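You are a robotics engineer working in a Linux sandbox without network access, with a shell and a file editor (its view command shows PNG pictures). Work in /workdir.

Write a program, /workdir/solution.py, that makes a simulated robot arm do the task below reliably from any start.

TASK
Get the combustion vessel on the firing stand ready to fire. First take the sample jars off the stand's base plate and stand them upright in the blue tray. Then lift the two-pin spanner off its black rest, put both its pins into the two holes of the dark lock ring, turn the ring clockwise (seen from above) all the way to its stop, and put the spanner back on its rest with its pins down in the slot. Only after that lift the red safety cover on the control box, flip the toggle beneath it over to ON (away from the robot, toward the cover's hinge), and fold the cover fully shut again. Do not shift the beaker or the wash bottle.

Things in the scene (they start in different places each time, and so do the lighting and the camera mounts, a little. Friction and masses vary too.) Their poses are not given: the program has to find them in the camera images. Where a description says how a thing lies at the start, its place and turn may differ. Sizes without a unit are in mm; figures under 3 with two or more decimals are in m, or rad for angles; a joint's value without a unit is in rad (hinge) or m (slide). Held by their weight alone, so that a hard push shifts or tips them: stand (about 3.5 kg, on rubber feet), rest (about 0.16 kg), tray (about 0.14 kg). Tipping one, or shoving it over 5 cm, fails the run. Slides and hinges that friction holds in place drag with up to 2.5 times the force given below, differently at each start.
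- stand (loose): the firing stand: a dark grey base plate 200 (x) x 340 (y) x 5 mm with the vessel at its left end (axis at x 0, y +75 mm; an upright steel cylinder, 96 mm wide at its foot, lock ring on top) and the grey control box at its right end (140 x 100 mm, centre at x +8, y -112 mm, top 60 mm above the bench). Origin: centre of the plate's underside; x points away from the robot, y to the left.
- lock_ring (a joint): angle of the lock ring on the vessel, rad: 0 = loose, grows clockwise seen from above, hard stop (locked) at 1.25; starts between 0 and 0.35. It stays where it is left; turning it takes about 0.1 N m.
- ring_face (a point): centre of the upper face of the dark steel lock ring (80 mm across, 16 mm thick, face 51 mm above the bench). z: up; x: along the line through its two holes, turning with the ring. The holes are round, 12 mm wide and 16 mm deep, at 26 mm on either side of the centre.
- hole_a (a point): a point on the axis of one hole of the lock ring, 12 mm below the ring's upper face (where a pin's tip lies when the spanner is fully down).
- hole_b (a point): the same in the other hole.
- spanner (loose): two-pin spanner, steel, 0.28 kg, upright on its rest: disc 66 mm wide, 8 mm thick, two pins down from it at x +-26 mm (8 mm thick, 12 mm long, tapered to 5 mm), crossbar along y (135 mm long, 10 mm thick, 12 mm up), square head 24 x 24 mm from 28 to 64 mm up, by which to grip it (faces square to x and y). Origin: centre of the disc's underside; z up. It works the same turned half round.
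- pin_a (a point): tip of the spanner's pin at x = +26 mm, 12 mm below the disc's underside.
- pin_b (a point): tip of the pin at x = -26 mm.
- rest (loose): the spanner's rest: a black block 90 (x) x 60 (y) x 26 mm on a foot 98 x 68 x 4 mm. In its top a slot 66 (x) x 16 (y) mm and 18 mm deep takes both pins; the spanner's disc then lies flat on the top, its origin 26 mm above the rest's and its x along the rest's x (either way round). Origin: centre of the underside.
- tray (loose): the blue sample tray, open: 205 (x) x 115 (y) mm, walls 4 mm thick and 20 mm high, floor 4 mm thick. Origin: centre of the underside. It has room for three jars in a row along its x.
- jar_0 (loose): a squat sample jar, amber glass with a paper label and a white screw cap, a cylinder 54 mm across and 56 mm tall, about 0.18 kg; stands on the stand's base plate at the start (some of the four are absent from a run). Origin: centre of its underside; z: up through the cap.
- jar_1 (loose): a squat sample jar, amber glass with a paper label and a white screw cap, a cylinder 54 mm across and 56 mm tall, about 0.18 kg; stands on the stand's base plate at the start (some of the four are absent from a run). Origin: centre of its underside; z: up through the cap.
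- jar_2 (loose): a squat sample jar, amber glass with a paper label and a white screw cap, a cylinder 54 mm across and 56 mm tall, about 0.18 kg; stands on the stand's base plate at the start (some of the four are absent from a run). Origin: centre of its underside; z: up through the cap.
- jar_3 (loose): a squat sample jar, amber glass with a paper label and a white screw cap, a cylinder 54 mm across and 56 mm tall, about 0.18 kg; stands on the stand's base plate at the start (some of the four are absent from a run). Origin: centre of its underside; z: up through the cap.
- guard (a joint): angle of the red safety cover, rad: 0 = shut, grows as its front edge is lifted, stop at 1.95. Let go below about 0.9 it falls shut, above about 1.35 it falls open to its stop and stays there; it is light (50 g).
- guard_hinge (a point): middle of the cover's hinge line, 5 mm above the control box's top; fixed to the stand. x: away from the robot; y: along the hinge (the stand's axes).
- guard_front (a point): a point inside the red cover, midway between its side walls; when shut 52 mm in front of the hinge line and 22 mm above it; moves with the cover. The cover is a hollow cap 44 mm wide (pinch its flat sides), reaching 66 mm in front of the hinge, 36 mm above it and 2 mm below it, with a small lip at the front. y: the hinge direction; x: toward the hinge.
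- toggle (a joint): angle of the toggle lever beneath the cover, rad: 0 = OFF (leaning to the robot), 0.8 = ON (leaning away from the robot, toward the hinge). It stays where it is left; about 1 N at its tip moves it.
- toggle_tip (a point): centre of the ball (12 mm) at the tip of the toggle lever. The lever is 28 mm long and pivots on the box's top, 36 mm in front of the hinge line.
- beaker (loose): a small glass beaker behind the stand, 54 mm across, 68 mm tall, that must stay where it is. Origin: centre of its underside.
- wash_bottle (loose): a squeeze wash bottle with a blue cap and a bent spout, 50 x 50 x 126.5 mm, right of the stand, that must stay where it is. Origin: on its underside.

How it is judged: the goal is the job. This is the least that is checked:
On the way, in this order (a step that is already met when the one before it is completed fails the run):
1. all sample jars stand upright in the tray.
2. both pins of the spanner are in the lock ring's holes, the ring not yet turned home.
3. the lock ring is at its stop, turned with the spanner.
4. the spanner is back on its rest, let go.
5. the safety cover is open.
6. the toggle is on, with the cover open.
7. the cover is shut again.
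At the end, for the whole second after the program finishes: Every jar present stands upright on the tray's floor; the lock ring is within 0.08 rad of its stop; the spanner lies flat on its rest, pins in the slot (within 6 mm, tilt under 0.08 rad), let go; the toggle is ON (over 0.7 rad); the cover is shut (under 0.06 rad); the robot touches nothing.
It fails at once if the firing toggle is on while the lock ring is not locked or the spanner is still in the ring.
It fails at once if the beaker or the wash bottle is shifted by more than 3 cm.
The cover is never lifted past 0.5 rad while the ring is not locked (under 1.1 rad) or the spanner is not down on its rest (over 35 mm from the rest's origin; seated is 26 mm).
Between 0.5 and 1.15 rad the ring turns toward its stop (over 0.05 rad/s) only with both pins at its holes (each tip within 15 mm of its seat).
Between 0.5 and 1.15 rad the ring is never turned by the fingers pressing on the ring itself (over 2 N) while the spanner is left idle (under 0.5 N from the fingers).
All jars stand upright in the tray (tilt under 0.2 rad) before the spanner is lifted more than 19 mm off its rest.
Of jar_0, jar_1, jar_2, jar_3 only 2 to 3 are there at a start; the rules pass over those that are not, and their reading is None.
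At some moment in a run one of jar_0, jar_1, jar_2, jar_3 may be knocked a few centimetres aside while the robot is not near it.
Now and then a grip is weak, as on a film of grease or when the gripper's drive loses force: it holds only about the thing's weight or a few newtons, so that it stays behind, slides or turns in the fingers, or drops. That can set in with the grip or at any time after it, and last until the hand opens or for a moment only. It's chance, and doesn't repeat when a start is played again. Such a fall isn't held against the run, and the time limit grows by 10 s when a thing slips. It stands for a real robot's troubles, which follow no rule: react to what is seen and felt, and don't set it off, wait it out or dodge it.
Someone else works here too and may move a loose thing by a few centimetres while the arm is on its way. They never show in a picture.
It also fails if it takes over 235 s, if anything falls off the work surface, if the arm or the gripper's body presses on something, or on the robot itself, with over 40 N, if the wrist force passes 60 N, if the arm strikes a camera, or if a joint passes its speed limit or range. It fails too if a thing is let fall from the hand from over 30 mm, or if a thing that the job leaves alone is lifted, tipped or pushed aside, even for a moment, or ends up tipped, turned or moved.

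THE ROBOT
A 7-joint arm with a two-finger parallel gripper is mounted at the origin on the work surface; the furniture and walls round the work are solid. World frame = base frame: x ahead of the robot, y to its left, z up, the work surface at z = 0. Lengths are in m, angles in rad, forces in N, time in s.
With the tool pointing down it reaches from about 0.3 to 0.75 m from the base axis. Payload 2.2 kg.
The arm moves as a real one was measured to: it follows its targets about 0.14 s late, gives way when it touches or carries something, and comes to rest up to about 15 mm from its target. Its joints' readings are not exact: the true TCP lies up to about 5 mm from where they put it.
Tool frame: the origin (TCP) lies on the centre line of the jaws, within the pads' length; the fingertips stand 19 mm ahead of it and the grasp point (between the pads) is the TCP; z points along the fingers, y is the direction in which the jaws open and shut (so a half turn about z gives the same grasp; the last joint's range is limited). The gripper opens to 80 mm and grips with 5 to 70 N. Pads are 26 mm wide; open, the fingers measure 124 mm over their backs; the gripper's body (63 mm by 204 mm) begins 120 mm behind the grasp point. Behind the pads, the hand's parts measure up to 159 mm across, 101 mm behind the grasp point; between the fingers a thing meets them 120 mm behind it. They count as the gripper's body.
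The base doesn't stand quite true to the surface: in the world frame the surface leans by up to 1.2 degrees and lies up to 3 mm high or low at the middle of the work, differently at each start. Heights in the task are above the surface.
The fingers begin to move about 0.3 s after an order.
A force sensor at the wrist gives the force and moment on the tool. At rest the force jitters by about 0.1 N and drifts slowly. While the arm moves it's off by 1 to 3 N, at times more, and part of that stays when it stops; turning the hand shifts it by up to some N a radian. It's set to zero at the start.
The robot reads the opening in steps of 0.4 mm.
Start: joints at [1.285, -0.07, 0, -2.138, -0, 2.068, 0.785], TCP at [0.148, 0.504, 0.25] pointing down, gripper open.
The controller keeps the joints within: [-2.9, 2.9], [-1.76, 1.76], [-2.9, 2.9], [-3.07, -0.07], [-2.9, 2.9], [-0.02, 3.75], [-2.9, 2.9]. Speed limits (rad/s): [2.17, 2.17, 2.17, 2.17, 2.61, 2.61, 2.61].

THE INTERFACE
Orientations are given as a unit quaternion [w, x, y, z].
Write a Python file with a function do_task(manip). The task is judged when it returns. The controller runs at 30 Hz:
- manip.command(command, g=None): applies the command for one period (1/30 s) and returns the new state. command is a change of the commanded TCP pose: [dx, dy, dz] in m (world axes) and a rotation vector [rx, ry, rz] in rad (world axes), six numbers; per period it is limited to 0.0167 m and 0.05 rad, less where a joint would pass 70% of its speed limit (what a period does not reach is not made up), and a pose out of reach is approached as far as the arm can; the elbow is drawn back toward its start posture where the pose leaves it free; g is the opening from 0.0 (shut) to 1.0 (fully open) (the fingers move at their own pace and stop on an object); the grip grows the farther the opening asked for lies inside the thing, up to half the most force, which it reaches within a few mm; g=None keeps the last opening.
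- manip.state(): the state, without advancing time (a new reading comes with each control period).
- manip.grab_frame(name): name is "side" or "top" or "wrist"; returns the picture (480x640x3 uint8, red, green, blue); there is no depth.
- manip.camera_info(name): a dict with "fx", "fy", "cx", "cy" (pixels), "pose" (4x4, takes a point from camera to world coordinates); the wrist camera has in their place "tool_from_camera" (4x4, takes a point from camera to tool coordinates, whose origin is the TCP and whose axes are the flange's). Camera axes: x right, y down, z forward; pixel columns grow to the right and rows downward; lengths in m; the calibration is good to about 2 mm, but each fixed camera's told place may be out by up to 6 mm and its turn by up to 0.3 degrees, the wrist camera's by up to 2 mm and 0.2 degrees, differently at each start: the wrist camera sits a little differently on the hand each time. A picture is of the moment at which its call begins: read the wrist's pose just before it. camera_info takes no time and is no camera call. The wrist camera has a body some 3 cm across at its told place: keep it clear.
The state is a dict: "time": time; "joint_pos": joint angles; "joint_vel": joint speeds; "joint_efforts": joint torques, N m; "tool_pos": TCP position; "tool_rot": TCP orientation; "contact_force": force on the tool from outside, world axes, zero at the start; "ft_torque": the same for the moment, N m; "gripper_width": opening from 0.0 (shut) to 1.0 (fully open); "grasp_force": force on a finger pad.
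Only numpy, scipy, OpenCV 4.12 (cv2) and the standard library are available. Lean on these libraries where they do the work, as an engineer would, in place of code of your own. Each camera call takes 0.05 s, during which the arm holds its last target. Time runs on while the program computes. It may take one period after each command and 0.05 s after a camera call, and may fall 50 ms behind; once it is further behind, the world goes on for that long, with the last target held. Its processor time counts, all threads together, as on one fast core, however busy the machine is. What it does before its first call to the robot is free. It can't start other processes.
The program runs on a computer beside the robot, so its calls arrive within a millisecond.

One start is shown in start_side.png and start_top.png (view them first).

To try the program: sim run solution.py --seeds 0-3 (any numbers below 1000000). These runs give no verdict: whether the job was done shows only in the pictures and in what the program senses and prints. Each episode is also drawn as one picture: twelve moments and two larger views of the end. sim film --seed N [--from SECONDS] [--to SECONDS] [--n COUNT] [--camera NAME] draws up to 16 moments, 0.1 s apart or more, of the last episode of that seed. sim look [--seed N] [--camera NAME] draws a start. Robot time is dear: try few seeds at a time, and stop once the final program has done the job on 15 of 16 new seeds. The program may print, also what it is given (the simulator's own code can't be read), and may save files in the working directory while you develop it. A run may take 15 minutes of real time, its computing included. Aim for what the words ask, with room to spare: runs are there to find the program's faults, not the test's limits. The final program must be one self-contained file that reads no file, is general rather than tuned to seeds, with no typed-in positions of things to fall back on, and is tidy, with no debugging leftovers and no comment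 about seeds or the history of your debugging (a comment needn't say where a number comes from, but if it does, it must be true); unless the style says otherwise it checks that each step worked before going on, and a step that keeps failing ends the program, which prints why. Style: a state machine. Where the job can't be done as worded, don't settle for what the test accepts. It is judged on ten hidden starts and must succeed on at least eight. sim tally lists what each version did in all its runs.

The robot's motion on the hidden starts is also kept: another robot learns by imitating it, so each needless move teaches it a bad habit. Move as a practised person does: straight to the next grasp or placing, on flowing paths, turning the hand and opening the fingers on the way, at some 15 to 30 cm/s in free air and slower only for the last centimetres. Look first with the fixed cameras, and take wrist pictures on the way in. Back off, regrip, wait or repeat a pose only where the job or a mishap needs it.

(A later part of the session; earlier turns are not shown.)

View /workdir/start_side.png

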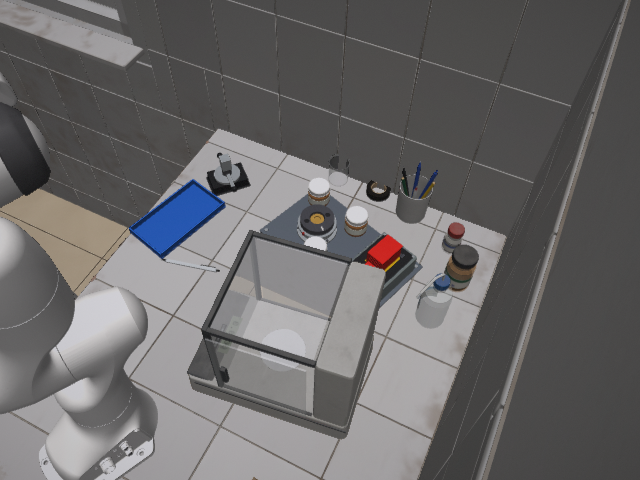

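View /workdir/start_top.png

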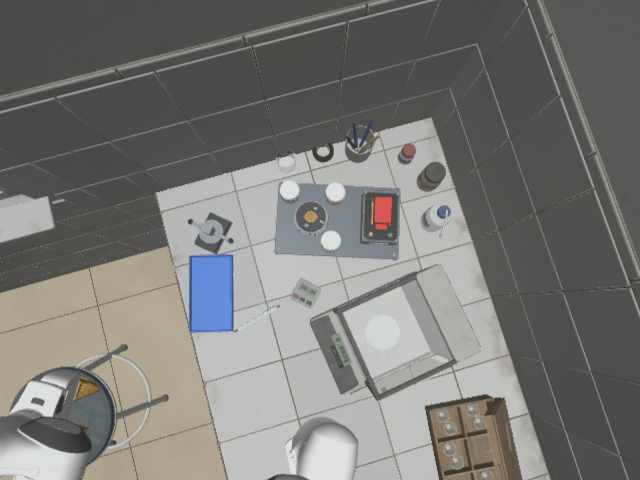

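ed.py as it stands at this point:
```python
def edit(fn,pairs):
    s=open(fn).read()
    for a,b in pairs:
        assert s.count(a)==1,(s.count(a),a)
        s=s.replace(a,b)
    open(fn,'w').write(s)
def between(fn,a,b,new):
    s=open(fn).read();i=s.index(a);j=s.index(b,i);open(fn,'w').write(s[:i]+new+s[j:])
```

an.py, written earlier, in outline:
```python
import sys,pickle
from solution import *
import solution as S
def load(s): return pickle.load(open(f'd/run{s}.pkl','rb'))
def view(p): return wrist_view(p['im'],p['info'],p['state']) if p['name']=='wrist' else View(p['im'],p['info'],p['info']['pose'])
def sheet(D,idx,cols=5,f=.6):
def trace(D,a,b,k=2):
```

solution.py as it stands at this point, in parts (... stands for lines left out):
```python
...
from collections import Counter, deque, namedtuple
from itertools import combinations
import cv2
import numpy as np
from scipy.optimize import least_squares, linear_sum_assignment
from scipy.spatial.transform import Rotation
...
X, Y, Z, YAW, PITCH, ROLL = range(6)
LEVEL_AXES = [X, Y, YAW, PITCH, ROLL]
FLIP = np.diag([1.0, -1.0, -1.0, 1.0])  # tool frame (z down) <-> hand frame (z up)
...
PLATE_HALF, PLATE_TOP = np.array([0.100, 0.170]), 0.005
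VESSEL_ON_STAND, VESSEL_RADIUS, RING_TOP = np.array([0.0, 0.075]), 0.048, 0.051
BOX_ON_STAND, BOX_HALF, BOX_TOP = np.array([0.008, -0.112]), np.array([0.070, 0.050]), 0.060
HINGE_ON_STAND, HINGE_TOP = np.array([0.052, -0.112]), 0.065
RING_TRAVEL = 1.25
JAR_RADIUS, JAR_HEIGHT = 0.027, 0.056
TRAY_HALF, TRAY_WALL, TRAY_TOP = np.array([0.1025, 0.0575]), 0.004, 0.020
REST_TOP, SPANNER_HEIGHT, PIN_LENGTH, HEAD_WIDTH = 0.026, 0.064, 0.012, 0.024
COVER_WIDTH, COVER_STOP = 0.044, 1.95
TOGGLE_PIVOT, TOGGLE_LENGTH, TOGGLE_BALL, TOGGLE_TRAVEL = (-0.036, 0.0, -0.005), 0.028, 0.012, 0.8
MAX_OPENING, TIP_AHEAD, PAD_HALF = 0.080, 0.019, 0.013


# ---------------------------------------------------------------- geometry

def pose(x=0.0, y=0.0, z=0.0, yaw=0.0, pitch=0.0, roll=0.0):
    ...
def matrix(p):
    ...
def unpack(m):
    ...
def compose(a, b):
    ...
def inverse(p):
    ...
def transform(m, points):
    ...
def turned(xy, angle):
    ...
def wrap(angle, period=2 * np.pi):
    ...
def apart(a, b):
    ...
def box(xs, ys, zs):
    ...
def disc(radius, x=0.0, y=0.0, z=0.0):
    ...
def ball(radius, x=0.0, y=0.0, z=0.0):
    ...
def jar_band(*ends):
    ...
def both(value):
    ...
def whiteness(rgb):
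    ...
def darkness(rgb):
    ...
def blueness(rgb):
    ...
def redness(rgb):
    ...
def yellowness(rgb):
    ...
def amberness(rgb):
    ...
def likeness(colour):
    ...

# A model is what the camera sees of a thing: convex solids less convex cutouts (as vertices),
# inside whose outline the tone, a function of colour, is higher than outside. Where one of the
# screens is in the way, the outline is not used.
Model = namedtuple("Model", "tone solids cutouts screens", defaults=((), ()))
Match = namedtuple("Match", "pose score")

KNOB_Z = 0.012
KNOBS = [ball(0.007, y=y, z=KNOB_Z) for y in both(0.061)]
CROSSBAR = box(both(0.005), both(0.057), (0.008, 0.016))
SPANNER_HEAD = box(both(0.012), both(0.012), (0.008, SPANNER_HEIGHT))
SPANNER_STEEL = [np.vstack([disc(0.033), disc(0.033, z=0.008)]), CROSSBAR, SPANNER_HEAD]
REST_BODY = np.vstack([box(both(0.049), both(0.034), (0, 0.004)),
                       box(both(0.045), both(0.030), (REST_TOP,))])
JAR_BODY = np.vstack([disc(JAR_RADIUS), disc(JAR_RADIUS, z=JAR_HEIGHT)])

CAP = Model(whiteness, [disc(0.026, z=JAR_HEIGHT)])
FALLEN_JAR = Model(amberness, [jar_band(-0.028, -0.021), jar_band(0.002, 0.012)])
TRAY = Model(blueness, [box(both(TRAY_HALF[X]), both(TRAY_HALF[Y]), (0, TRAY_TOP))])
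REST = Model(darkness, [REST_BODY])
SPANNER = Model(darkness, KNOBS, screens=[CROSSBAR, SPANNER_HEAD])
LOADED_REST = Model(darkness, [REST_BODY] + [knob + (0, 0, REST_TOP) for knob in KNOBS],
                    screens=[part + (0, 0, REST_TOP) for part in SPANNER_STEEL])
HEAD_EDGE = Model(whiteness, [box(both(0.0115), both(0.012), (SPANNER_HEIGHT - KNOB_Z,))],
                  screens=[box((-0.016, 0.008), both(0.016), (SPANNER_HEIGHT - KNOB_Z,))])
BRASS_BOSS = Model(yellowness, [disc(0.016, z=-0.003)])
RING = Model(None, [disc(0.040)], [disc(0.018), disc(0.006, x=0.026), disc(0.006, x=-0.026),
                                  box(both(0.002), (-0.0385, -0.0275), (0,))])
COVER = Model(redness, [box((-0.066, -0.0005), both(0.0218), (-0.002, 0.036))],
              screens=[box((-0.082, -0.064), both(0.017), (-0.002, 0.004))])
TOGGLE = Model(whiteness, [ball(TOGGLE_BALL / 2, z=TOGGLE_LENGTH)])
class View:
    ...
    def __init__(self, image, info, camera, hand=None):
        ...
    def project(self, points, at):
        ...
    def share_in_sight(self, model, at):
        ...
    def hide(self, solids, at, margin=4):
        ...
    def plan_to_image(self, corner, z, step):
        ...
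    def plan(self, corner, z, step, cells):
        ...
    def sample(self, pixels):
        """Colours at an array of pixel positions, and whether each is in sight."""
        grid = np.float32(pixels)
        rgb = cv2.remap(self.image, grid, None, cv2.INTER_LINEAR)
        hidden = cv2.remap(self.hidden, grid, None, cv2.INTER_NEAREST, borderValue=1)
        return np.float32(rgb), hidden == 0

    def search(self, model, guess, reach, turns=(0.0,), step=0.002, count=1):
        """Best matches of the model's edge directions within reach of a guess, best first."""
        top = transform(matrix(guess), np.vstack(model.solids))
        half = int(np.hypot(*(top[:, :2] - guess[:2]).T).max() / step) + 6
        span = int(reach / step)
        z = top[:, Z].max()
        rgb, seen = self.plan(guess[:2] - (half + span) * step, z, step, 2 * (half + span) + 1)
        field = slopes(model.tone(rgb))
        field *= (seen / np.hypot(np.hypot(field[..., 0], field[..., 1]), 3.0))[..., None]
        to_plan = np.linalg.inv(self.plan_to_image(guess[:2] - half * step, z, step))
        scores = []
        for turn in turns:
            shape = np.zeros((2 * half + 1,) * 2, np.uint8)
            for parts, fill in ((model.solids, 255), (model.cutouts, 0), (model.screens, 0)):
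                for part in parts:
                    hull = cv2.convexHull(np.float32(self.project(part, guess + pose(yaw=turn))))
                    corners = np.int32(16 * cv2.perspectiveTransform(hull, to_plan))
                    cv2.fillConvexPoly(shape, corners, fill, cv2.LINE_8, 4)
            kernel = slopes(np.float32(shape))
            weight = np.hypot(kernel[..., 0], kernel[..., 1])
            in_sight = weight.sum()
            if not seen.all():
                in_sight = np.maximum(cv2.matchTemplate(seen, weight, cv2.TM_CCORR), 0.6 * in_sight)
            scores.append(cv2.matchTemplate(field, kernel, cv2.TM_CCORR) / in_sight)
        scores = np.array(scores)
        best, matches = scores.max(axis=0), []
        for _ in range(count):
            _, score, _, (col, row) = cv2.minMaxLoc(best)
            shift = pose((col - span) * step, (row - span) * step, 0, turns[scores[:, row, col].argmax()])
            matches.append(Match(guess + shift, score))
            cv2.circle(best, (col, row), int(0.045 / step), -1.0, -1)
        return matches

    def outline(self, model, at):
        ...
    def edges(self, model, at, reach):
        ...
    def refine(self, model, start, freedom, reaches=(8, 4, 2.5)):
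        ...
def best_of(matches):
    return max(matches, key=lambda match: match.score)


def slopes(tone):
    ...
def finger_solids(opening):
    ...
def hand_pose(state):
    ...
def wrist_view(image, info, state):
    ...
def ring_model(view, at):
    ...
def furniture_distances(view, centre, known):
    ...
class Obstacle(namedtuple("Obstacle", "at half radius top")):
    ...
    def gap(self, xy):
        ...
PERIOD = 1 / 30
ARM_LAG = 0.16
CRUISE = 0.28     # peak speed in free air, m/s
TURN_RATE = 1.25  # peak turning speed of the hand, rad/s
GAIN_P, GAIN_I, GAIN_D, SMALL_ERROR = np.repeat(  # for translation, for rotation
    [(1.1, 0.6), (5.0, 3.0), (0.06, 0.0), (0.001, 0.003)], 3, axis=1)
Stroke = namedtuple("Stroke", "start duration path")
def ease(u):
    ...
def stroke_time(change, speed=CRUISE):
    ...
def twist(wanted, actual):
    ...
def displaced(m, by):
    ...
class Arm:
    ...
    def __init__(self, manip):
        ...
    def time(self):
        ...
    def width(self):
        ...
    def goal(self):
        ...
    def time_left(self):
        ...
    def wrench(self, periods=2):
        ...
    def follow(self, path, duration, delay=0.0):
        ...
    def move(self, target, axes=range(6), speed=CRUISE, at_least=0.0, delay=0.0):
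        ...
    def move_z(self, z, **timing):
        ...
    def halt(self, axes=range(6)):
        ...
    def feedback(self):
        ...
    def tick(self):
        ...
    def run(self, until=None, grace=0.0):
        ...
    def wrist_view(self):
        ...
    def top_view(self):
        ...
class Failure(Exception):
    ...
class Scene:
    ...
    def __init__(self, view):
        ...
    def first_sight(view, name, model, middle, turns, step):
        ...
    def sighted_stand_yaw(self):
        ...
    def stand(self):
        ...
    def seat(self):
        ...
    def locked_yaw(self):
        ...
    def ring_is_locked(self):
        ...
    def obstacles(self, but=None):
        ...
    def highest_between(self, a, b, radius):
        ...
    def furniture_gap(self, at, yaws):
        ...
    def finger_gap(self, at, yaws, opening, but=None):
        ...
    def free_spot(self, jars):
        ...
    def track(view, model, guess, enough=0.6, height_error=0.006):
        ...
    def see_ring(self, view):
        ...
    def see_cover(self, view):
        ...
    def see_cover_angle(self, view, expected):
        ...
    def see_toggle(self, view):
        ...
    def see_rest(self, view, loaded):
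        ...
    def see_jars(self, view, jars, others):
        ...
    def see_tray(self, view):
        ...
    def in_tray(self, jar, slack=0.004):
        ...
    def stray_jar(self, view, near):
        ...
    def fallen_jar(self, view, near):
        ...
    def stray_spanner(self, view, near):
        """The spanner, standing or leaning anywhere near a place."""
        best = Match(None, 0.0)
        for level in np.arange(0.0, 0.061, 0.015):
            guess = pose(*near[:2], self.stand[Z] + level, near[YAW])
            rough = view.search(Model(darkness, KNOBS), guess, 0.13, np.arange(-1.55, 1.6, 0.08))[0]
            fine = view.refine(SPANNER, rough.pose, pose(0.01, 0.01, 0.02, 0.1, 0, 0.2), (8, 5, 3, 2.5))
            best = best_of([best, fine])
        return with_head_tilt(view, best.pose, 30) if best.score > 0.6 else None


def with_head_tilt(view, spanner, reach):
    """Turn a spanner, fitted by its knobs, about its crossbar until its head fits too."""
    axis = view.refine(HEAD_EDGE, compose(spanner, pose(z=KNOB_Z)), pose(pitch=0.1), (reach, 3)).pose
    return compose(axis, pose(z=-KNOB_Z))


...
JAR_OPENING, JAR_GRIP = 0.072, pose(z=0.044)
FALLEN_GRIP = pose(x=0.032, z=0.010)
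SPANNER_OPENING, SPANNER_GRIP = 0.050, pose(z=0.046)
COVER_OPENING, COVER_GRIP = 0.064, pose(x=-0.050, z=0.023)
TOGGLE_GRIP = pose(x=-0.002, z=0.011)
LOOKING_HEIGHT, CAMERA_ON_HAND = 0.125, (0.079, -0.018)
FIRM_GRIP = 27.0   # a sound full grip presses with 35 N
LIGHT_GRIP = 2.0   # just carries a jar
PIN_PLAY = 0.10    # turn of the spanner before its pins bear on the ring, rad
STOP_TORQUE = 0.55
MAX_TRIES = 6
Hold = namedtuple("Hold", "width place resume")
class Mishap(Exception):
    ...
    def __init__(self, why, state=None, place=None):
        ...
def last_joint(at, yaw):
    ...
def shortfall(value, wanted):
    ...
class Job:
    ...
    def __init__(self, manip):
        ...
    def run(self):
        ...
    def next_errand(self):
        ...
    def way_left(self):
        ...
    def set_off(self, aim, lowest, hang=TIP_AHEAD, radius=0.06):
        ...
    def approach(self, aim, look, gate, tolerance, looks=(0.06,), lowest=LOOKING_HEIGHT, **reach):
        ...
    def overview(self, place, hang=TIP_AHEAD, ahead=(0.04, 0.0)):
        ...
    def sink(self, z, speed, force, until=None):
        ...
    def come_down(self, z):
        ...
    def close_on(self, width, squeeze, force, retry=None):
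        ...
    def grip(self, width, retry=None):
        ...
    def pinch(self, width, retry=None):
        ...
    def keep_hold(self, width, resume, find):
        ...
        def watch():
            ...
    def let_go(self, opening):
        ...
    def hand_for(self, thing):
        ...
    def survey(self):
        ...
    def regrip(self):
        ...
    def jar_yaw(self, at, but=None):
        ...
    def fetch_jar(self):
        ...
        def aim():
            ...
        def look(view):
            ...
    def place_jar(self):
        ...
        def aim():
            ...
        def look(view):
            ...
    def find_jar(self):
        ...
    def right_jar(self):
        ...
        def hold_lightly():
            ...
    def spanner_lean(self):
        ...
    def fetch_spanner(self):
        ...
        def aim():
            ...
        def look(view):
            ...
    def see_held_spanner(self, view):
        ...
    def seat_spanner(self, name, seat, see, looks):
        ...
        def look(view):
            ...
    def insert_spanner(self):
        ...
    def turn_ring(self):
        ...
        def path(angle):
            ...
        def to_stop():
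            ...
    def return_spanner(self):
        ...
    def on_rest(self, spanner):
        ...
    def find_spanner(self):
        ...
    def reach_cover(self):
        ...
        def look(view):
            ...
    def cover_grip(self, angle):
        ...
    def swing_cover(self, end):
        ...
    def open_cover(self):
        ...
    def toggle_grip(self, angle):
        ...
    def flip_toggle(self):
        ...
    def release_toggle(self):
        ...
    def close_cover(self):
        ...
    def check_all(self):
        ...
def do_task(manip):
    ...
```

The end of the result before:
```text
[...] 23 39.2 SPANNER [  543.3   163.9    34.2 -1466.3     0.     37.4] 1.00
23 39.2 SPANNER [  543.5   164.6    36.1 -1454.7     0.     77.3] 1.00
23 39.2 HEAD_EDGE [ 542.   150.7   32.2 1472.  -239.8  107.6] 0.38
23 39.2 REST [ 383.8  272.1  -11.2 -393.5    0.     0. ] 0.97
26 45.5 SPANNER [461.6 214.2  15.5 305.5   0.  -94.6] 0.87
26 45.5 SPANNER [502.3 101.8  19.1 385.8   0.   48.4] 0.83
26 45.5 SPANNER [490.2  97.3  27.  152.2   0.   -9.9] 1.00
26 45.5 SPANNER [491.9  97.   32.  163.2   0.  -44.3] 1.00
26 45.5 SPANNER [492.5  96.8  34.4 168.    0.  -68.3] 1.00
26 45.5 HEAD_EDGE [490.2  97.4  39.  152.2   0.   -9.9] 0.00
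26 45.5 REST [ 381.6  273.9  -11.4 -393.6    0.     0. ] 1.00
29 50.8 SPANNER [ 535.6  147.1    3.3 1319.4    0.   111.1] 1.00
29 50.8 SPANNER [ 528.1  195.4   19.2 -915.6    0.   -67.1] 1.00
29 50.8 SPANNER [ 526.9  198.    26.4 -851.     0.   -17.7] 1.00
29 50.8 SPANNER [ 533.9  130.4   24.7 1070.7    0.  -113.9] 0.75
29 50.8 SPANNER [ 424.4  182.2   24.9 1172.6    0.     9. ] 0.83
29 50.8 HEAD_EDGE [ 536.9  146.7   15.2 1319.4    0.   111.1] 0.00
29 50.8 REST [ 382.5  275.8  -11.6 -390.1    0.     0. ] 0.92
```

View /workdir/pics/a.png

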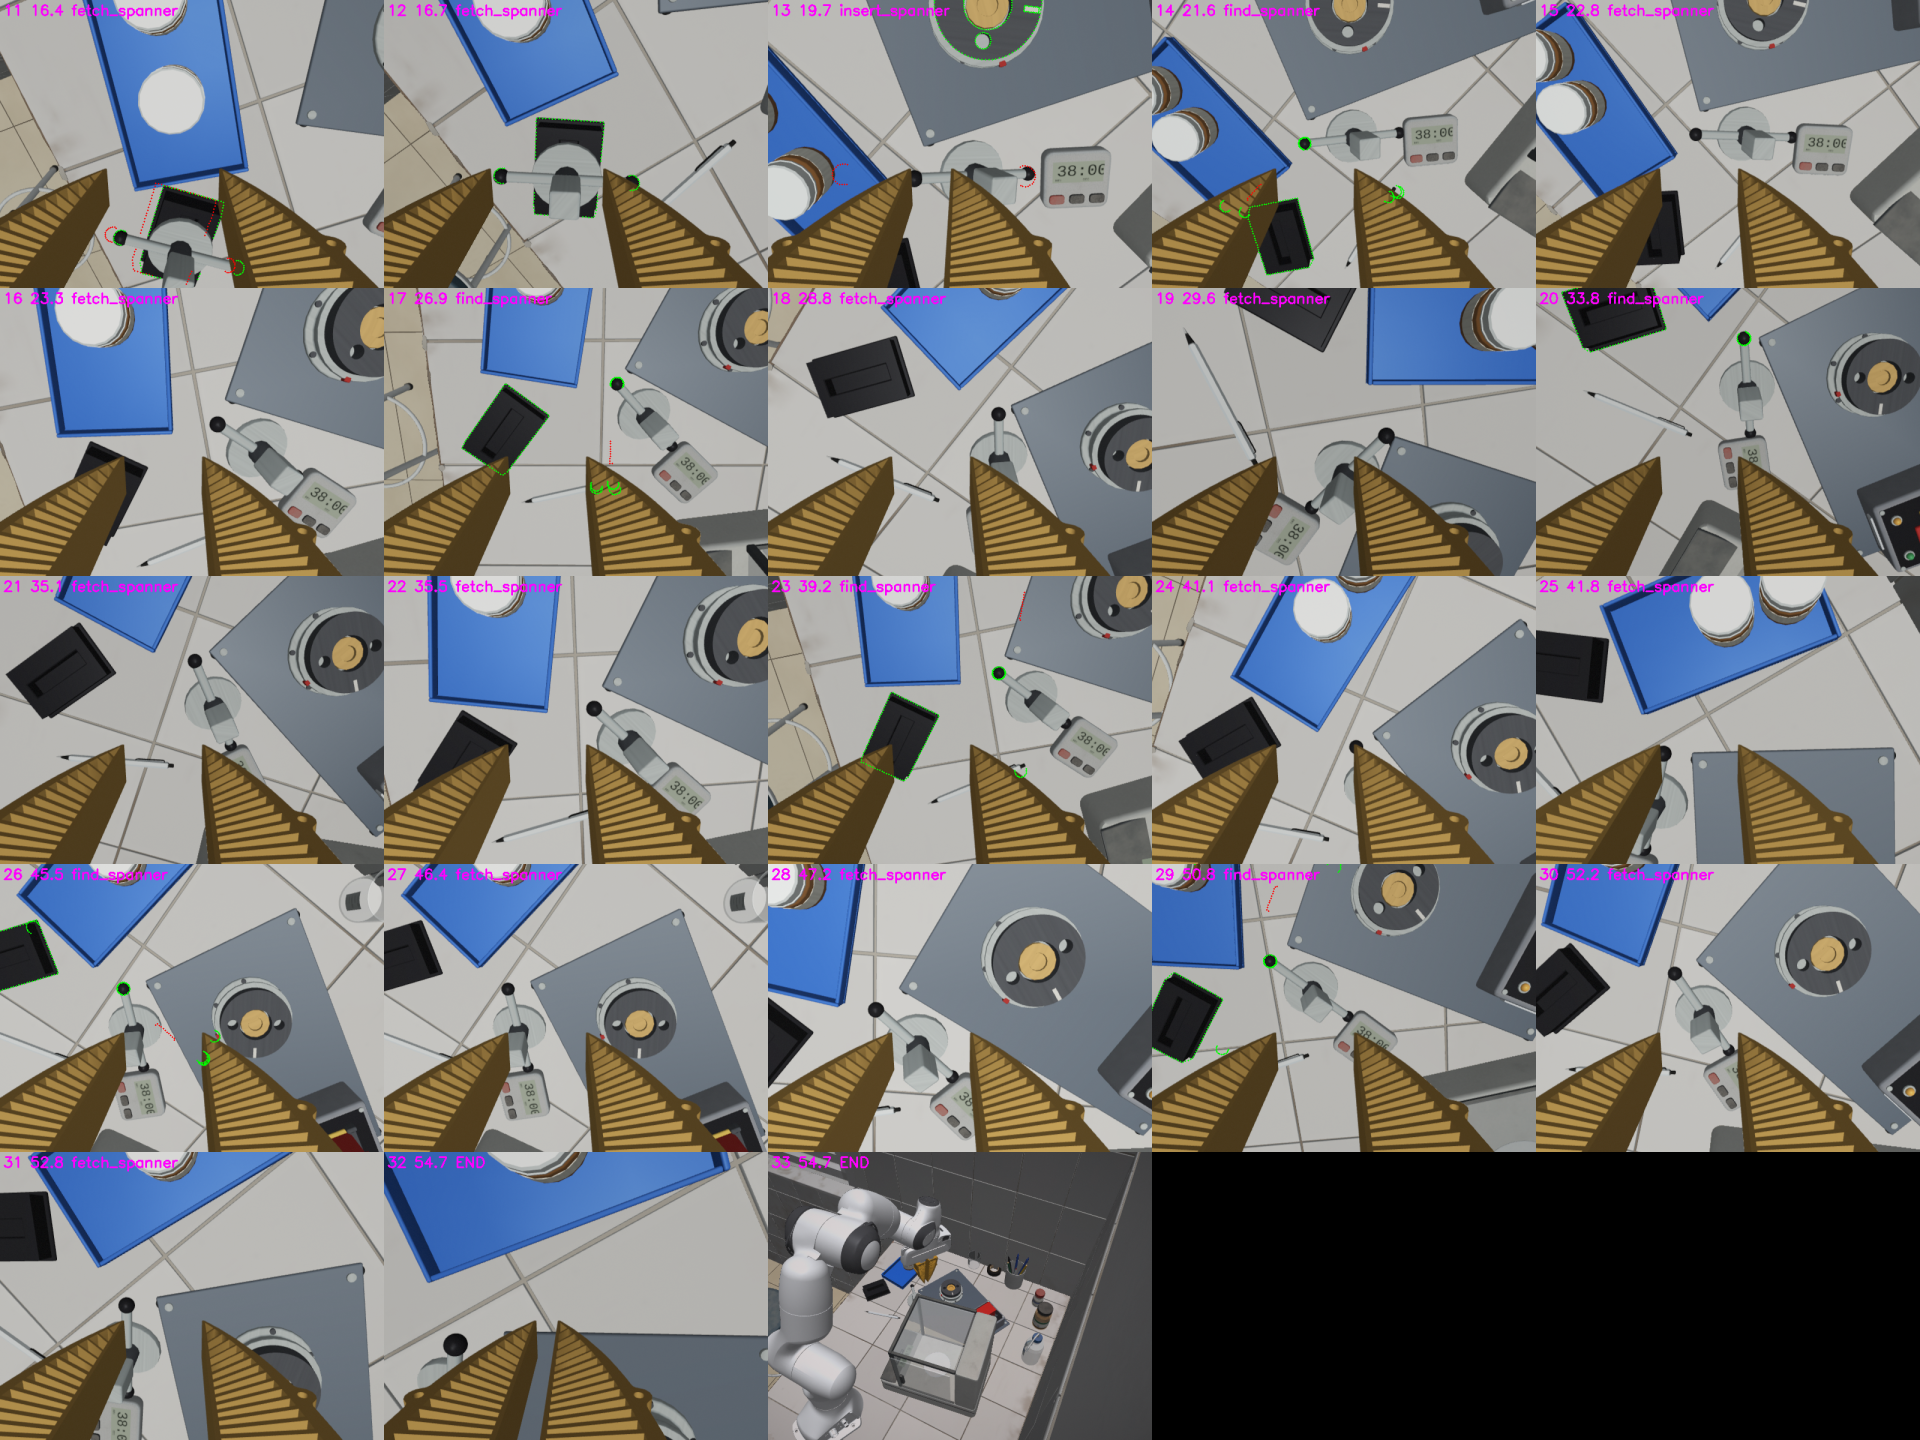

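```bash
cd /workdir && cat > e8.py <<'EOF'
from ed import *
edit('p1.py',[('turns=(0.0,), step=0.002, count=1):','turns=(0.0,), step=0.002, count=1, least_seen=0.6):'),
('''                in_sight = np.maximum(cv2.matchTemplate(seen, weight, cv2.TM_CCORR), 0.6 * in_sight)''',
'''                in_sight = np.maximum(cv2.matchTemplate(seen, weight, cv2.TM_CCORR), least_seen * in_sight)''')])
EOF
python3 e8.py;cat p1.py p2.py p3.py p4.py > solution.py
cat > t_sp.py <<'EOF'
from an import *
import time
D=load(12)
idx=[14,15,16,17,20,21,23,26,28,29,30,11]
for i in idx:
    p=D['pics'][i];v=view(p);t=time.time()
    r=best_of(v.search(Model(darkness,KNOBS),pose(.48,.15,l,v.hand[YAW]) if i!=11 else pose(.4,.25,l,0),.13,np.arange(-1.55,1.6,.07),least_seen=1.)[0] for l in np.arange(-.02,.061,.016))
    f=v.refine(SPANNER,r.pose,pose(.01,.01,.03,.1,0,1.),(6,4,3,2.5))
    print(i,r.pose[:4],round(r.score,2),f.pose,round(f.score,2),round(time.time()-t,2))
    p['fits']=[]
    for ro in(-.275,.275):
        g=v.refine(SPANNER,f.pose*pose(1,1,1,1)+pose(roll=ro),pose(.01,.01,.03,.1),(10,6,3,2.5)); e=v.edges(SPANNER,g.pose,2.5)[3]
        print('     ',g.pose,round(g.score,2),round(np.nanstd(e),2))
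    p['fits']=[('SPANNER',f.pose,1)]
sheet(D,idx,4,.75)
EOF
python3 t_sp.py
```

```text
14 [ 0.446   0.116  -0.02   -0.4658] 0.74 [ 0.4515  0.1126  0.0046 -0.5593  0.      0.3096] 1.0 1.82
      [ 0.4459  0.1149  0.0004 -0.4885  0.     -0.275 ] 0.76 0.75
      [ 0.4507  0.113   0.0011 -0.55    0.      0.275 ] 1.0 0.26
15 [ 0.446   0.112  -0.02   -0.4624] 0.73 [ 0.4519  0.1122  0.0064 -0.5628  0.      0.3241] 1.0 1.61
      [ 0.4438  0.1144 -0.0103 -0.4917  0.     -0.275 ] 0.73 0.78
      [ 0.4505  0.1124  0.0006 -0.5501  0.      0.275 ] 1.0 0.35
16 [0.462  0.212  0.012  0.2775] 0.72 [ 0.4637  0.2133  0.0203  0.3114  0.     -0.1197] 0.87 1.95
      [ 0.4678  0.2129  0.0341  0.3575  0.     -0.275 ] 0.83 0.99
      [0.4617 0.2132 0.0216 0.2427 0.     0.275 ] 0.81 0.69
17 [ 0.452   0.202  -0.02    0.4586] 0.7 [ 0.4521  0.2007 -0.0388  0.4877  0.     -0.4638] 0.31 1.74
      [ 0.4508  0.1972 -0.0273  0.5421  0.     -0.275 ] 0.76 0.64
      [ 0.4491  0.1973 -0.0355  0.4704  0.      0.275 ] 0.62 0.99
20 [ 0.452   0.108  -0.02   -0.5729] 0.78 [ 0.4526  0.1121  0.0076 -0.5522  0.      0.4083] 1.0 1.73
      [ 0.4516  0.1072 -0.0234 -0.5908  0.     -0.275 ] 0.9 0.65
      [ 0.4524  0.111   0.0002 -0.5599  0.      0.275 ] 1.0 0.3
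21 [ 0.454  0.208 -0.02   0.445] 0.71 [ 0.454  0.208 -0.02   0.445  0.     0.   ] 0.0 1.59
      [ 0.4559  0.2048 -0.0078  0.4761  0.     -0.275 ] 0.7 0.52
      [ 0.455   0.2071 -0.021   0.429   0.      0.275 ] 0.6 0.86
23 [ 0.452   0.204  -0.02    0.4132] 0.69 [ 0.452   0.204  -0.02    0.4132  0.      0.    ] 0.0 1.81
      [ 0.455   0.2034 -0.0054  0.4707  0.     -0.275 ] 0.72 0.71
      [ 0.4521  0.2033 -0.02    0.3936  0.      0.275 ] 0.6 1.06
26 [ 0.448   0.214  -0.02    0.3292] 0.73 [ 0.4582  0.211   0.0104  0.3797  0.     -0.1863] 0.72 1.94
      [ 0.4677  0.2101  0.0343  0.3782  0.     -0.275 ] 0.72 0.94
      [0.4582 0.211  0.0104 0.3797 0.     0.275 ] 0.0 nan
28 [ 0.44    0.112  -0.02   -0.4362] 0.8 [ 0.4514  0.1122  0.0068 -0.5614  0.      0.3127] 1.0 1.9
      [ 0.4514  0.1122  0.0068 -0.5614  0.     -0.275 ] 0.0 nan
      [ 0.4493  0.1123  0.002  -0.546   0.      0.275 ] 1.0 0.34
29 [ 0.446   0.114  -0.02   -0.4892] 0.82 [ 0.4517  0.1127  0.0054 -0.563   0.      0.3226] 1.0 2.09
      [ 0.4369  0.1127 -0.0326 -0.5048  0.     -0.275 ] 0.45 1.17
      [ 0.4506  0.113   0.0004 -0.5513  0.      0.275 ] 1.0 0.29
30 [ 0.456   0.218  -0.004   0.2891] 0.75 [ 0.4603  0.2139  0.0132  0.3376  0.     -0.1312] 0.9 1.93
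      [ 0.4676  0.2078  0.0371  0.3657  0.     -0.275 ] 0.82 0.99
      [0.453  0.2204 0.0005 0.3036 0.     0.275 ] 0.67 0.73
11 [ 0.414  0.288 -0.02   0.55 ] 0.56 [ 0.4259  0.2845  0.0021  0.5849  0.     -0.0992] 0.9 2.04
      [ 0.433   0.2865  0.0166  0.6733  0.     -0.275 ] 0.59 0.67
      [0.4259 0.2845 0.0021 0.5849 0.     0.275 ] 0.0 0.79
numpy/lib/_nanfunctions_impl.py:2015: RuntimeWarning: Degrees of freedom <= 0 for slice.
  var = nanvar(a, axis=axis, dtype=dtype, out=out, ddof=ddof,
```

```bash
cd /workdir && cat > e9.py <<'EOF'
from ed import *
between('p3.py','        """The spanner, standing or leaning','def with_head_tilt','''        """The spanner, upright or leaning on a knob anywhere near a place, told by its two knobs."""
        fits = []
        for level in np.arange(-0.012, 0.061, 0.018):
            guess = pose(*near[:2], self.stand[Z] + level, np.arctan2(near[Y], near[X]))
            for rough in view.search(Model(darkness, KNOBS), guess, 0.12, np.arange(-1.55, 1.6, 0.08),
                                     0.003, count=3, least_seen=1.0):
                fit = view.refine(SPANNER, rough.pose, pose(0.01, 0.01, 0.03, 0.1, 0, 1.0), (8, 5, 3, 2.5))
                if view.share_in_sight(SPANNER, fit.pose) > 0.9:
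                    fits.append(fit)
        spanner, score = best_of(fits)
        if score < 0.93:
            return None
        spanner[ROLL] = np.sign(spanner[ROLL]) * SPANNER_SLANT * (abs(spanner[ROLL]) > SPANNER_SLANT / 2)
        return view.refine(SPANNER, spanner, pose(0.01, 0.01, 0.03, 0.1)).pose


''')
edit('p1.py',[('key=lambda match: match.score)','key=lambda match: match.score, default=Match(None, 0.0))'),
('COVER_WIDTH, COVER_STOP','SPANNER_SLANT = 0.28  # when it stands on its pins and one knob\nCOVER_WIDTH, COVER_STOP')])
EOF
python3 e9.py;cat p1.py p2.py p3.py p4.py > solution.py
cat > t_sp.py <<'EOF'
from an import *
import time
D=load(12);sc=Scene(view(D['pics'][0]));sc.ring[Z]=.049
idx=[14,15,16,17,20,21,23,26,28,29,30,11,32,7]
for i in idx:
    p=D['pics'][i];v=view(p);t=time.time()
    print(i,sc.stray_spanner(v,pose(.48,.15) if i!=11 else pose(.4,.25)),round(time.time()-t,2))
EOF
python3 t_sp.py
```

```text
14 [ 0.4508  0.1129  0.0016 -0.5514  0.      0.28  ] 1.04
15 [ 0.4506  0.1124  0.0012 -0.551   0.      0.28  ] 1.11
16 None 1.11
17 None 1.12
20 None 1.1
21 [ 0.452   0.11    0.0011 -0.5578  0.      0.28  ] 1.23
23 None 1.08
26 [ 0.4494  0.1106  0.0011 -0.5512  0.      0.28  ] 1.05
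28 [ 0.4496  0.1123  0.0027 -0.5481  0.      0.28  ] 0.95
29 [ 0.4507  0.113   0.001  -0.5528  0.      0.28  ] 0.94
30 None 0.95
11 None 1.09
32 None 1.05
7 None 1.0
```

```bash
cd /workdir && cat > t_sp.py <<'EOF'
from an import *
import time
D=load(12)
T=pose(.4508,.1125,.0015,-.551,0,.28)
for i in [14,17,20,23,30]:
    p=D['pics'][i];v=view(p)
    print(i,v.refine(SPANNER,T,pose(.01,.01,.03,.1)),v.share_in_sight(SPANNER,T))
    for l in (-.032,-.014,0.004):
      for st in (.002,.003):
        r=v.search(Model(darkness,KNOBS),pose(.48,.15,l,.3),.12,np.arange(-1.55,1.6,.08),st,3,1.)
        print('  ',l,st,[(tuple((x.pose[[0,1,3]]*1e3).astype(int).tolist()),round(x.score,2),round(float(v.refine(SPANNER,x.pose,pose(.01,.01,.03,.1,0,1.),(8,5,3,2.5)).score),2)) for x in r])
EOF
python3 t_sp.py
```

```text
14 Match(pose=array([ 0.4508,  0.1129,  0.0018, -0.5514,  0.    ,  0.28  ]), score=np.float64(1.0)) 1.0
   -0.032 0.002 [((426, 210, 910), 0.62, 0.71), ((518, 212, -849), 0.57, 0.29), ((443, 118, -449), 0.53, 0.0)]
   -0.032 0.003 [((426, 210, 910), 0.68, 0.71), ((443, 117, -449), 0.59, 0.24), ((510, 219, -689), 0.59, 0.69)]
   -0.014 0.002 [((445, 113, -449), 0.71, 1.0), ((428, 206, 910), 0.66, 0.69), ((512, 214, -689), 0.57, 0.72)]
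   -0.014 0.003 [((446, 113, -449), 0.71, 1.0), ((429, 204, 910), 0.67, 0.69), ((510, 216, -609), 0.57, 0.72)]
   0.004 0.002 [((430, 200, 910), 0.65, 0.69), ((451, 109, -449), 0.57, 1.0), ((512, 212, -609), 0.57, 0.7)]
   0.004 0.003 [((432, 201, 910), 0.65, 0.69), ((449, 110, -449), 0.64, 1.0), ((483, 50, 1390), 0.57, 0.0)]
17 Match(pose=array([ 0.4518,  0.1085,  0.0006, -0.5575,  0.    ,  0.28  ]), score=np.float64(1.0)) 1.0
   -0.032 0.002 [((445, 96, -529), 0.71, 0.76), ((449, 200, 510), 0.63, 0.36), ((518, 104, 750), 0.62, 0.69)]
   -0.032 0.003 [((446, 96, -529), 0.79, 0.86), ((449, 201, 430), 0.64, 0.0), ((522, 105, 830), 0.51, 0.69)]
   -0.014 0.002 [((453, 204, 430), 0.67, 0.29), ((512, 198, -609), 0.56, 0.73), ((434, 109, -849), 0.56, 0.66)]
   -0.014 0.003 [((452, 204, 430), 0.67, 0.0), ((435, 110, -849), 0.61, 0.69), ((513, 198, -609), 0.55, 0.7)]
   0.004 0.002 [((457, 210, 350), 0.6, 0.28), ((514, 102, 590), 0.54, 0.69), ((438, 169, 270), 0.54, 0.4)]
   0.004 0.003 [((458, 210, 350), 0.6, 0.72), ((435, 170, 270), 0.57, 0.48), ((408, 68, -769), 0.56, 0.66)]
20 Match(pose=array([ 0.4525,  0.1111,  0.0008, -0.5594,  0.    ,  0.28  ]), score=np.float64(1.0)) 1.0
   -0.032 0.002 [((451, 106, -609), 0.67, 0.0), ((440, 198, 830), 0.64, 0.0), ((518, 107, 590), 0.59, 0.0)]
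   -0.032 0.003 [((452, 105, -529), 0.68, 0.0), ((455, 210, 510), 0.63, 0.0), ((363, 30, -1170), 0.58, 0.45)]
   -0.014 0.002 [((449, 107, -609), 0.68, 0.0), ((440, 198, 830), 0.64, 0.6), ((364, 35, -1170), 0.54, 0.34)]
   -0.014 0.003 [((452, 105, -529), 0.74, 0.0), ((438, 198, 830), 0.57, 0.63), ((366, 35, -1170), 0.56, 0.47)]
   0.004 0.002 [((438, 198, 830), 0.6, 0.6), ((514, 107, 590), 0.56, 0.67), ((438, 118, -849), 0.51, 0.67)]
   0.004 0.003 [((438, 117, -849), 0.57, 0.69), ((513, 105, 510), 0.55, 0.67), ((438, 198, 830), 0.53, 0.6)]
23 Match(pose=array([ 0.4515,  0.1086,  0.0008, -0.5568,  0.    ,  0.28  ]), score=np.float64(1.0)) 1.0
   -0.032 0.002 [((445, 97, -529), 0.69, 1.0), ((449, 202, 430), 0.68, 0.0), ((516, 104, 750), 0.63, 0.29)]
   -0.032 0.003 [((446, 98, -529), 0.76, 1.0), ((449, 204, 430), 0.7, 0.0), ((516, 105, 750), 0.54, 0.77)]
   -0.014 0.002 [((451, 204, 430), 0.66, 0.72), ((512, 200, -609), 0.56, 0.65), ((436, 107, -769), 0.52, 0.7)]
   -0.014 0.003 [((452, 204, 430), 0.71, 0.72), ((435, 107, -769), 0.59, 0.7), ((516, 198, -689), 0.56, 0.67)]
   0.004 0.002 [((457, 210, 350), 0.64, 0.67), ((438, 169, 270), 0.57, 0.0), ((520, 109, 750), 0.55, 0.67)]
   0.004 0.003 [((458, 210, 350), 0.65, 0.72), ((435, 170, 270), 0.58, 0.0), ((513, 102, 590), 0.55, 0.66)]
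30 Match(pose=array([ 0.4499,  0.112 ,  0.001 , -0.5519,  0.    ,  0.28  ]), score=np.float64(1.0)) 0.9310344827586207
   -0.032 0.002 [((445, 220, 350), 0.69, 0.72), ((440, 109, -449), 0.6, 1.0), ((506, 210, -689), 0.53, 0.0)]
   -0.032 0.003 [((446, 222, 350), 0.68, 0.75), ((441, 110, -449), 0.6, 0.62), ((522, 192, -1089), 0.51, 0.0)]
   -0.014 0.002 [((451, 218, 350), 0.75, 0.79), ((445, 107, -449), 0.59, 1.0), ((430, 174, 270), 0.55, 0.34)]
   -0.014 0.003 [((452, 219, 350), 0.76, 0.86), ((441, 110, -529), 0.57, 0.83), ((510, 207, -689), 0.54, 0.81)]
   0.004 0.002 [((455, 216, 350), 0.68, 0.86), ((512, 113, 670), 0.55, 0.67), ((438, 167, 270), 0.54, 0.47)]
   0.004 0.003 [((455, 216, 350), 0.69, 0.86), ((438, 167, 270), 0.58, 0.47), ((513, 110, 670), 0.51, 0.57)]
```

```bash
cd /workdir && cat > e10.py <<'EOF'
from ed import *
between('p3.py','        """The spanner, upright or','def with_head_tilt','''        """The spanner, told by its two knobs: sunk into the ring or the rest, or leaning near a place."""
        starts = [self.ring, self.seat]
        for support in (0.0, REST_TOP, RING_TOP):
            guess = pose(*near[:2], self.stand[Z] + support + PIN_LENGTH, roll=SPANNER_SLANT)
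            starts += [match.pose for match in view.search(
                KNOBS_ALONE, guess, 0.12, np.arange(-np.pi, np.pi, 0.08), 0.003, count=3, least_seen=1.0)]
        fits = [view.refine(SPANNER, start, pose(0.01, 0.01, 0.02, 0.1), (8, 5, 3, 2.5)) for start in starts]
        spanner, score = best_of(fit for fit in fits if view.share_in_sight(SPANNER, fit.pose) > 0.9)
        if score < 0.93:
            return None
        awkward = abs(wrap(spanner[YAW] - np.arctan2(near[Y], near[X]))) > np.pi / 2
        return compose(spanner, pose(yaw=np.pi * awkward))


''')
edit('p1.py',[('SPANNER = Model(darkness, KNOBS, screens','KNOBS_ALONE = Model(darkness, KNOBS)\nSPANNER = Model(darkness, KNOBS, screens')])
EOF
python3 e10.py;cat p1.py p2.py p3.py p4.py > solution.py
cat > t_sp.py <<'EOF'
from an import *
import time
D=load(12);sc=Scene(view(D['pics'][0]));sc.ring[Z]=.049
idx=[14,15,16,17,20,21,23,26,28,29,30,11,32,7]
for i in idx:
    p=D['pics'][i];v=view(p);t=time.time()
    for n in (pose(.48,.15),pose(.44,.18),pose(.5,.08)): print(i,sc.stray_spanner(v,n),end=' ')
    print(round(time.time()-t,2))
EOF
python3 t_sp.py
```

```text
14 [ 0.4505  0.1126  0.001  -0.4075  0.     -0.28  ] 14 None 14 [ 0.4508  0.1129  0.0016 -0.5512  0.      0.28  ] 3.46
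15 [ 0.4476  0.1127 -0.0111 -0.4173  0.     -0.28  ] 15 [ 0.4476  0.1127 -0.0112 -0.4171  0.     -0.28  ] 15 [ 0.4506  0.1124  0.0014 -0.5511  0.      0.28  ] 3.34
16 [ 0.4555  0.1091  0.0135 -0.5066  0.      0.28  ] 16 [ 0.4553  0.1092  0.0136 -0.511   0.      0.28  ] 16 None 3.36
17 [ 0.4518  0.1085  0.0006 -0.5577  0.      0.28  ] 17 [ 0.4518  0.1085  0.0005 -0.5577  0.      0.28  ] 17 None 3.43
20 [ 0.4525  0.1111  0.0009 -0.5596  0.      0.28  ] 20 None 20 None 3.46
21 None 21 [ 0.452   0.11    0.0012 -0.558   0.      0.28  ] 21 None 3.26
23 [ 0.4516  0.1087  0.0009 -0.5569  0.      0.28  ] 23 [ 0.4516  0.1087  0.001  -0.557   0.      0.28  ] 23 None 3.36
26 [ 0.4495  0.1107  0.0013 -0.5515  0.      0.28  ] 26 [ 0.4495  0.1107  0.0013 -0.5515  0.      0.28  ] 26 None 3.25
28 [ 0.4497  0.1123  0.0028 -0.5481  0.      0.28  ] 28 [ 0.4378  0.1937  0.0078  0.8768  0.     -0.28  ] 28 None 3.4
29 [ 0.449   0.1131 -0.006  -0.4216  0.     -0.28  ] 29 [ 0.4489  0.1131 -0.0061 -0.4212  0.     -0.28  ] 29 None 3.41
30 None 30 None 30 [ 0.45    0.1119  0.0014 -0.5517  0.      0.28  ] 3.35
11 None 11 None 11 None 3.18
32 None 32 None 32 None 3.39
7 None 7 None 7 None 3.22
```

```bash
cd /workdir && cat > e11.py <<'EOF'
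from ed import *
between('p3.py','        """The spanner, told by','        spanner, score = best_of(fit for','''        """The spanner, upright or leaning near a place, told by a pair of black knobs."""
        spots = view.search(KNOB, pose(*near[:2], self.stand[Z] + 0.035), 0.17, step=0.001, count=8)
        knobs = [view.refine(KNOB, spot.pose, pose(0.02, 0.02, 0.1), (4, 3, 2)).pose for spot in spots]
        fits = []
        for a, b in combinations(knobs, 2):
            bar = (b - a)[:3]
            if abs(np.linalg.norm(bar) - 2 * KNOB_Y) < 0.02:
                slant = np.sign(bar[Z]) * SPANNER_SLANT * (abs(bar[Z]) > KNOB_Y * SPANNER_SLANT)
                middle = (a + b) / 2 + pose(yaw=np.arctan2(-bar[X], bar[Y]), roll=slant)
                fits.append(view.refine(SPANNER, compose(middle, pose(z=-KNOB_Z)),
                                        pose(0.02, 0.02, 0.05, 0.1), (8, 5, 3, 2.5)))
''')
edit('p1.py',[('KNOBS_ALONE = Model(darkness, KNOBS)','KNOB = Model(darkness, [ball(0.007)])'),
('KNOB_Z = 0.012\n','KNOB_Y, KNOB_Z = 0.061, 0.012\n'),('both(0.061)','both(KNOB_Y)')])
EOF
python3 e11.py;cat p1.py p2.py p3.py p4.py > solution.py; python3 t_sp.py
```

```text
14 [ 0.4508  0.1129  0.0018 -0.5512  0.      0.28  ] 14 [ 0.4508  0.1129  0.0018 -0.5513  0.      0.28  ] 14 [ 0.4508  0.1129  0.0018 -0.5513  0.      0.28  ] 0.41
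15 [ 0.4507  0.1123  0.0018 -0.551   0.      0.28  ] 15 [ 0.4506  0.1124  0.0012 -0.551   0.      0.28  ] 15 [ 0.4506  0.1124  0.0012 -0.5509  0.      0.28  ] 0.45
16 None 16 None 16 None 0.4
17 [ 0.4518  0.1085  0.0005 -0.5577  0.      0.28  ] 17 [ 0.4518  0.1085  0.0005 -0.5577  0.      0.28  ] 17 [ 0.4518  0.1085  0.0005 -0.5577  0.      0.28  ] 0.45
20 [ 0.4525  0.111   0.0009 -0.5596  0.      0.28  ] 20 [ 0.4525  0.111   0.0009 -0.5596  0.      0.28  ] 20 [ 0.4525  0.111   0.0009 -0.5596  0.      0.28  ] 0.42
21 [ 0.452   0.11    0.0012 -0.558  -0.      0.28  ] 21 [ 0.452   0.11    0.0012 -0.5579  0.      0.28  ] 21 [ 0.452   0.11    0.0011 -0.558   0.      0.28  ] 0.44
23 [ 0.4515  0.1086  0.0008 -0.5567  0.      0.28  ] 23 [ 0.4516  0.1087  0.0009 -0.5569  0.      0.28  ] 23 [ 0.4515  0.1086  0.0008 -0.5567  0.      0.28  ] 0.36
26 [ 0.4495  0.1107  0.0013 -0.5514  0.      0.28  ] 26 [ 0.4495  0.1107  0.0012 -0.5513  0.      0.28  ] 26 [ 0.4495  0.1107  0.0013 -0.5514  0.      0.28  ] 0.49
28 [ 0.4497  0.1123  0.0028 -0.5481  0.      0.28  ] 28 [ 0.4497  0.1123  0.0028 -0.5482  0.      0.28  ] 28 [ 0.4497  0.1123  0.0028 -0.5481  0.      0.28  ] 0.48
29 [ 0.4507  0.113   0.001  -0.5527  0.      0.28  ] 29 [ 0.4507  0.113   0.0009 -0.5526  0.      0.28  ] 29 [ 0.4507  0.1129  0.0012 -0.5525  0.      0.28  ] 0.5
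30 None 30 [ 0.4499  0.112   0.0011 -0.5519  0.      0.28  ] 30 [ 0.45    0.1119  0.0014 -0.5518  0.      0.28  ] 0.39
11 None 11 None 11 None 0.36
32 None 32 None 32 None 0.37
7 None 7 None 7 None 0.3
```

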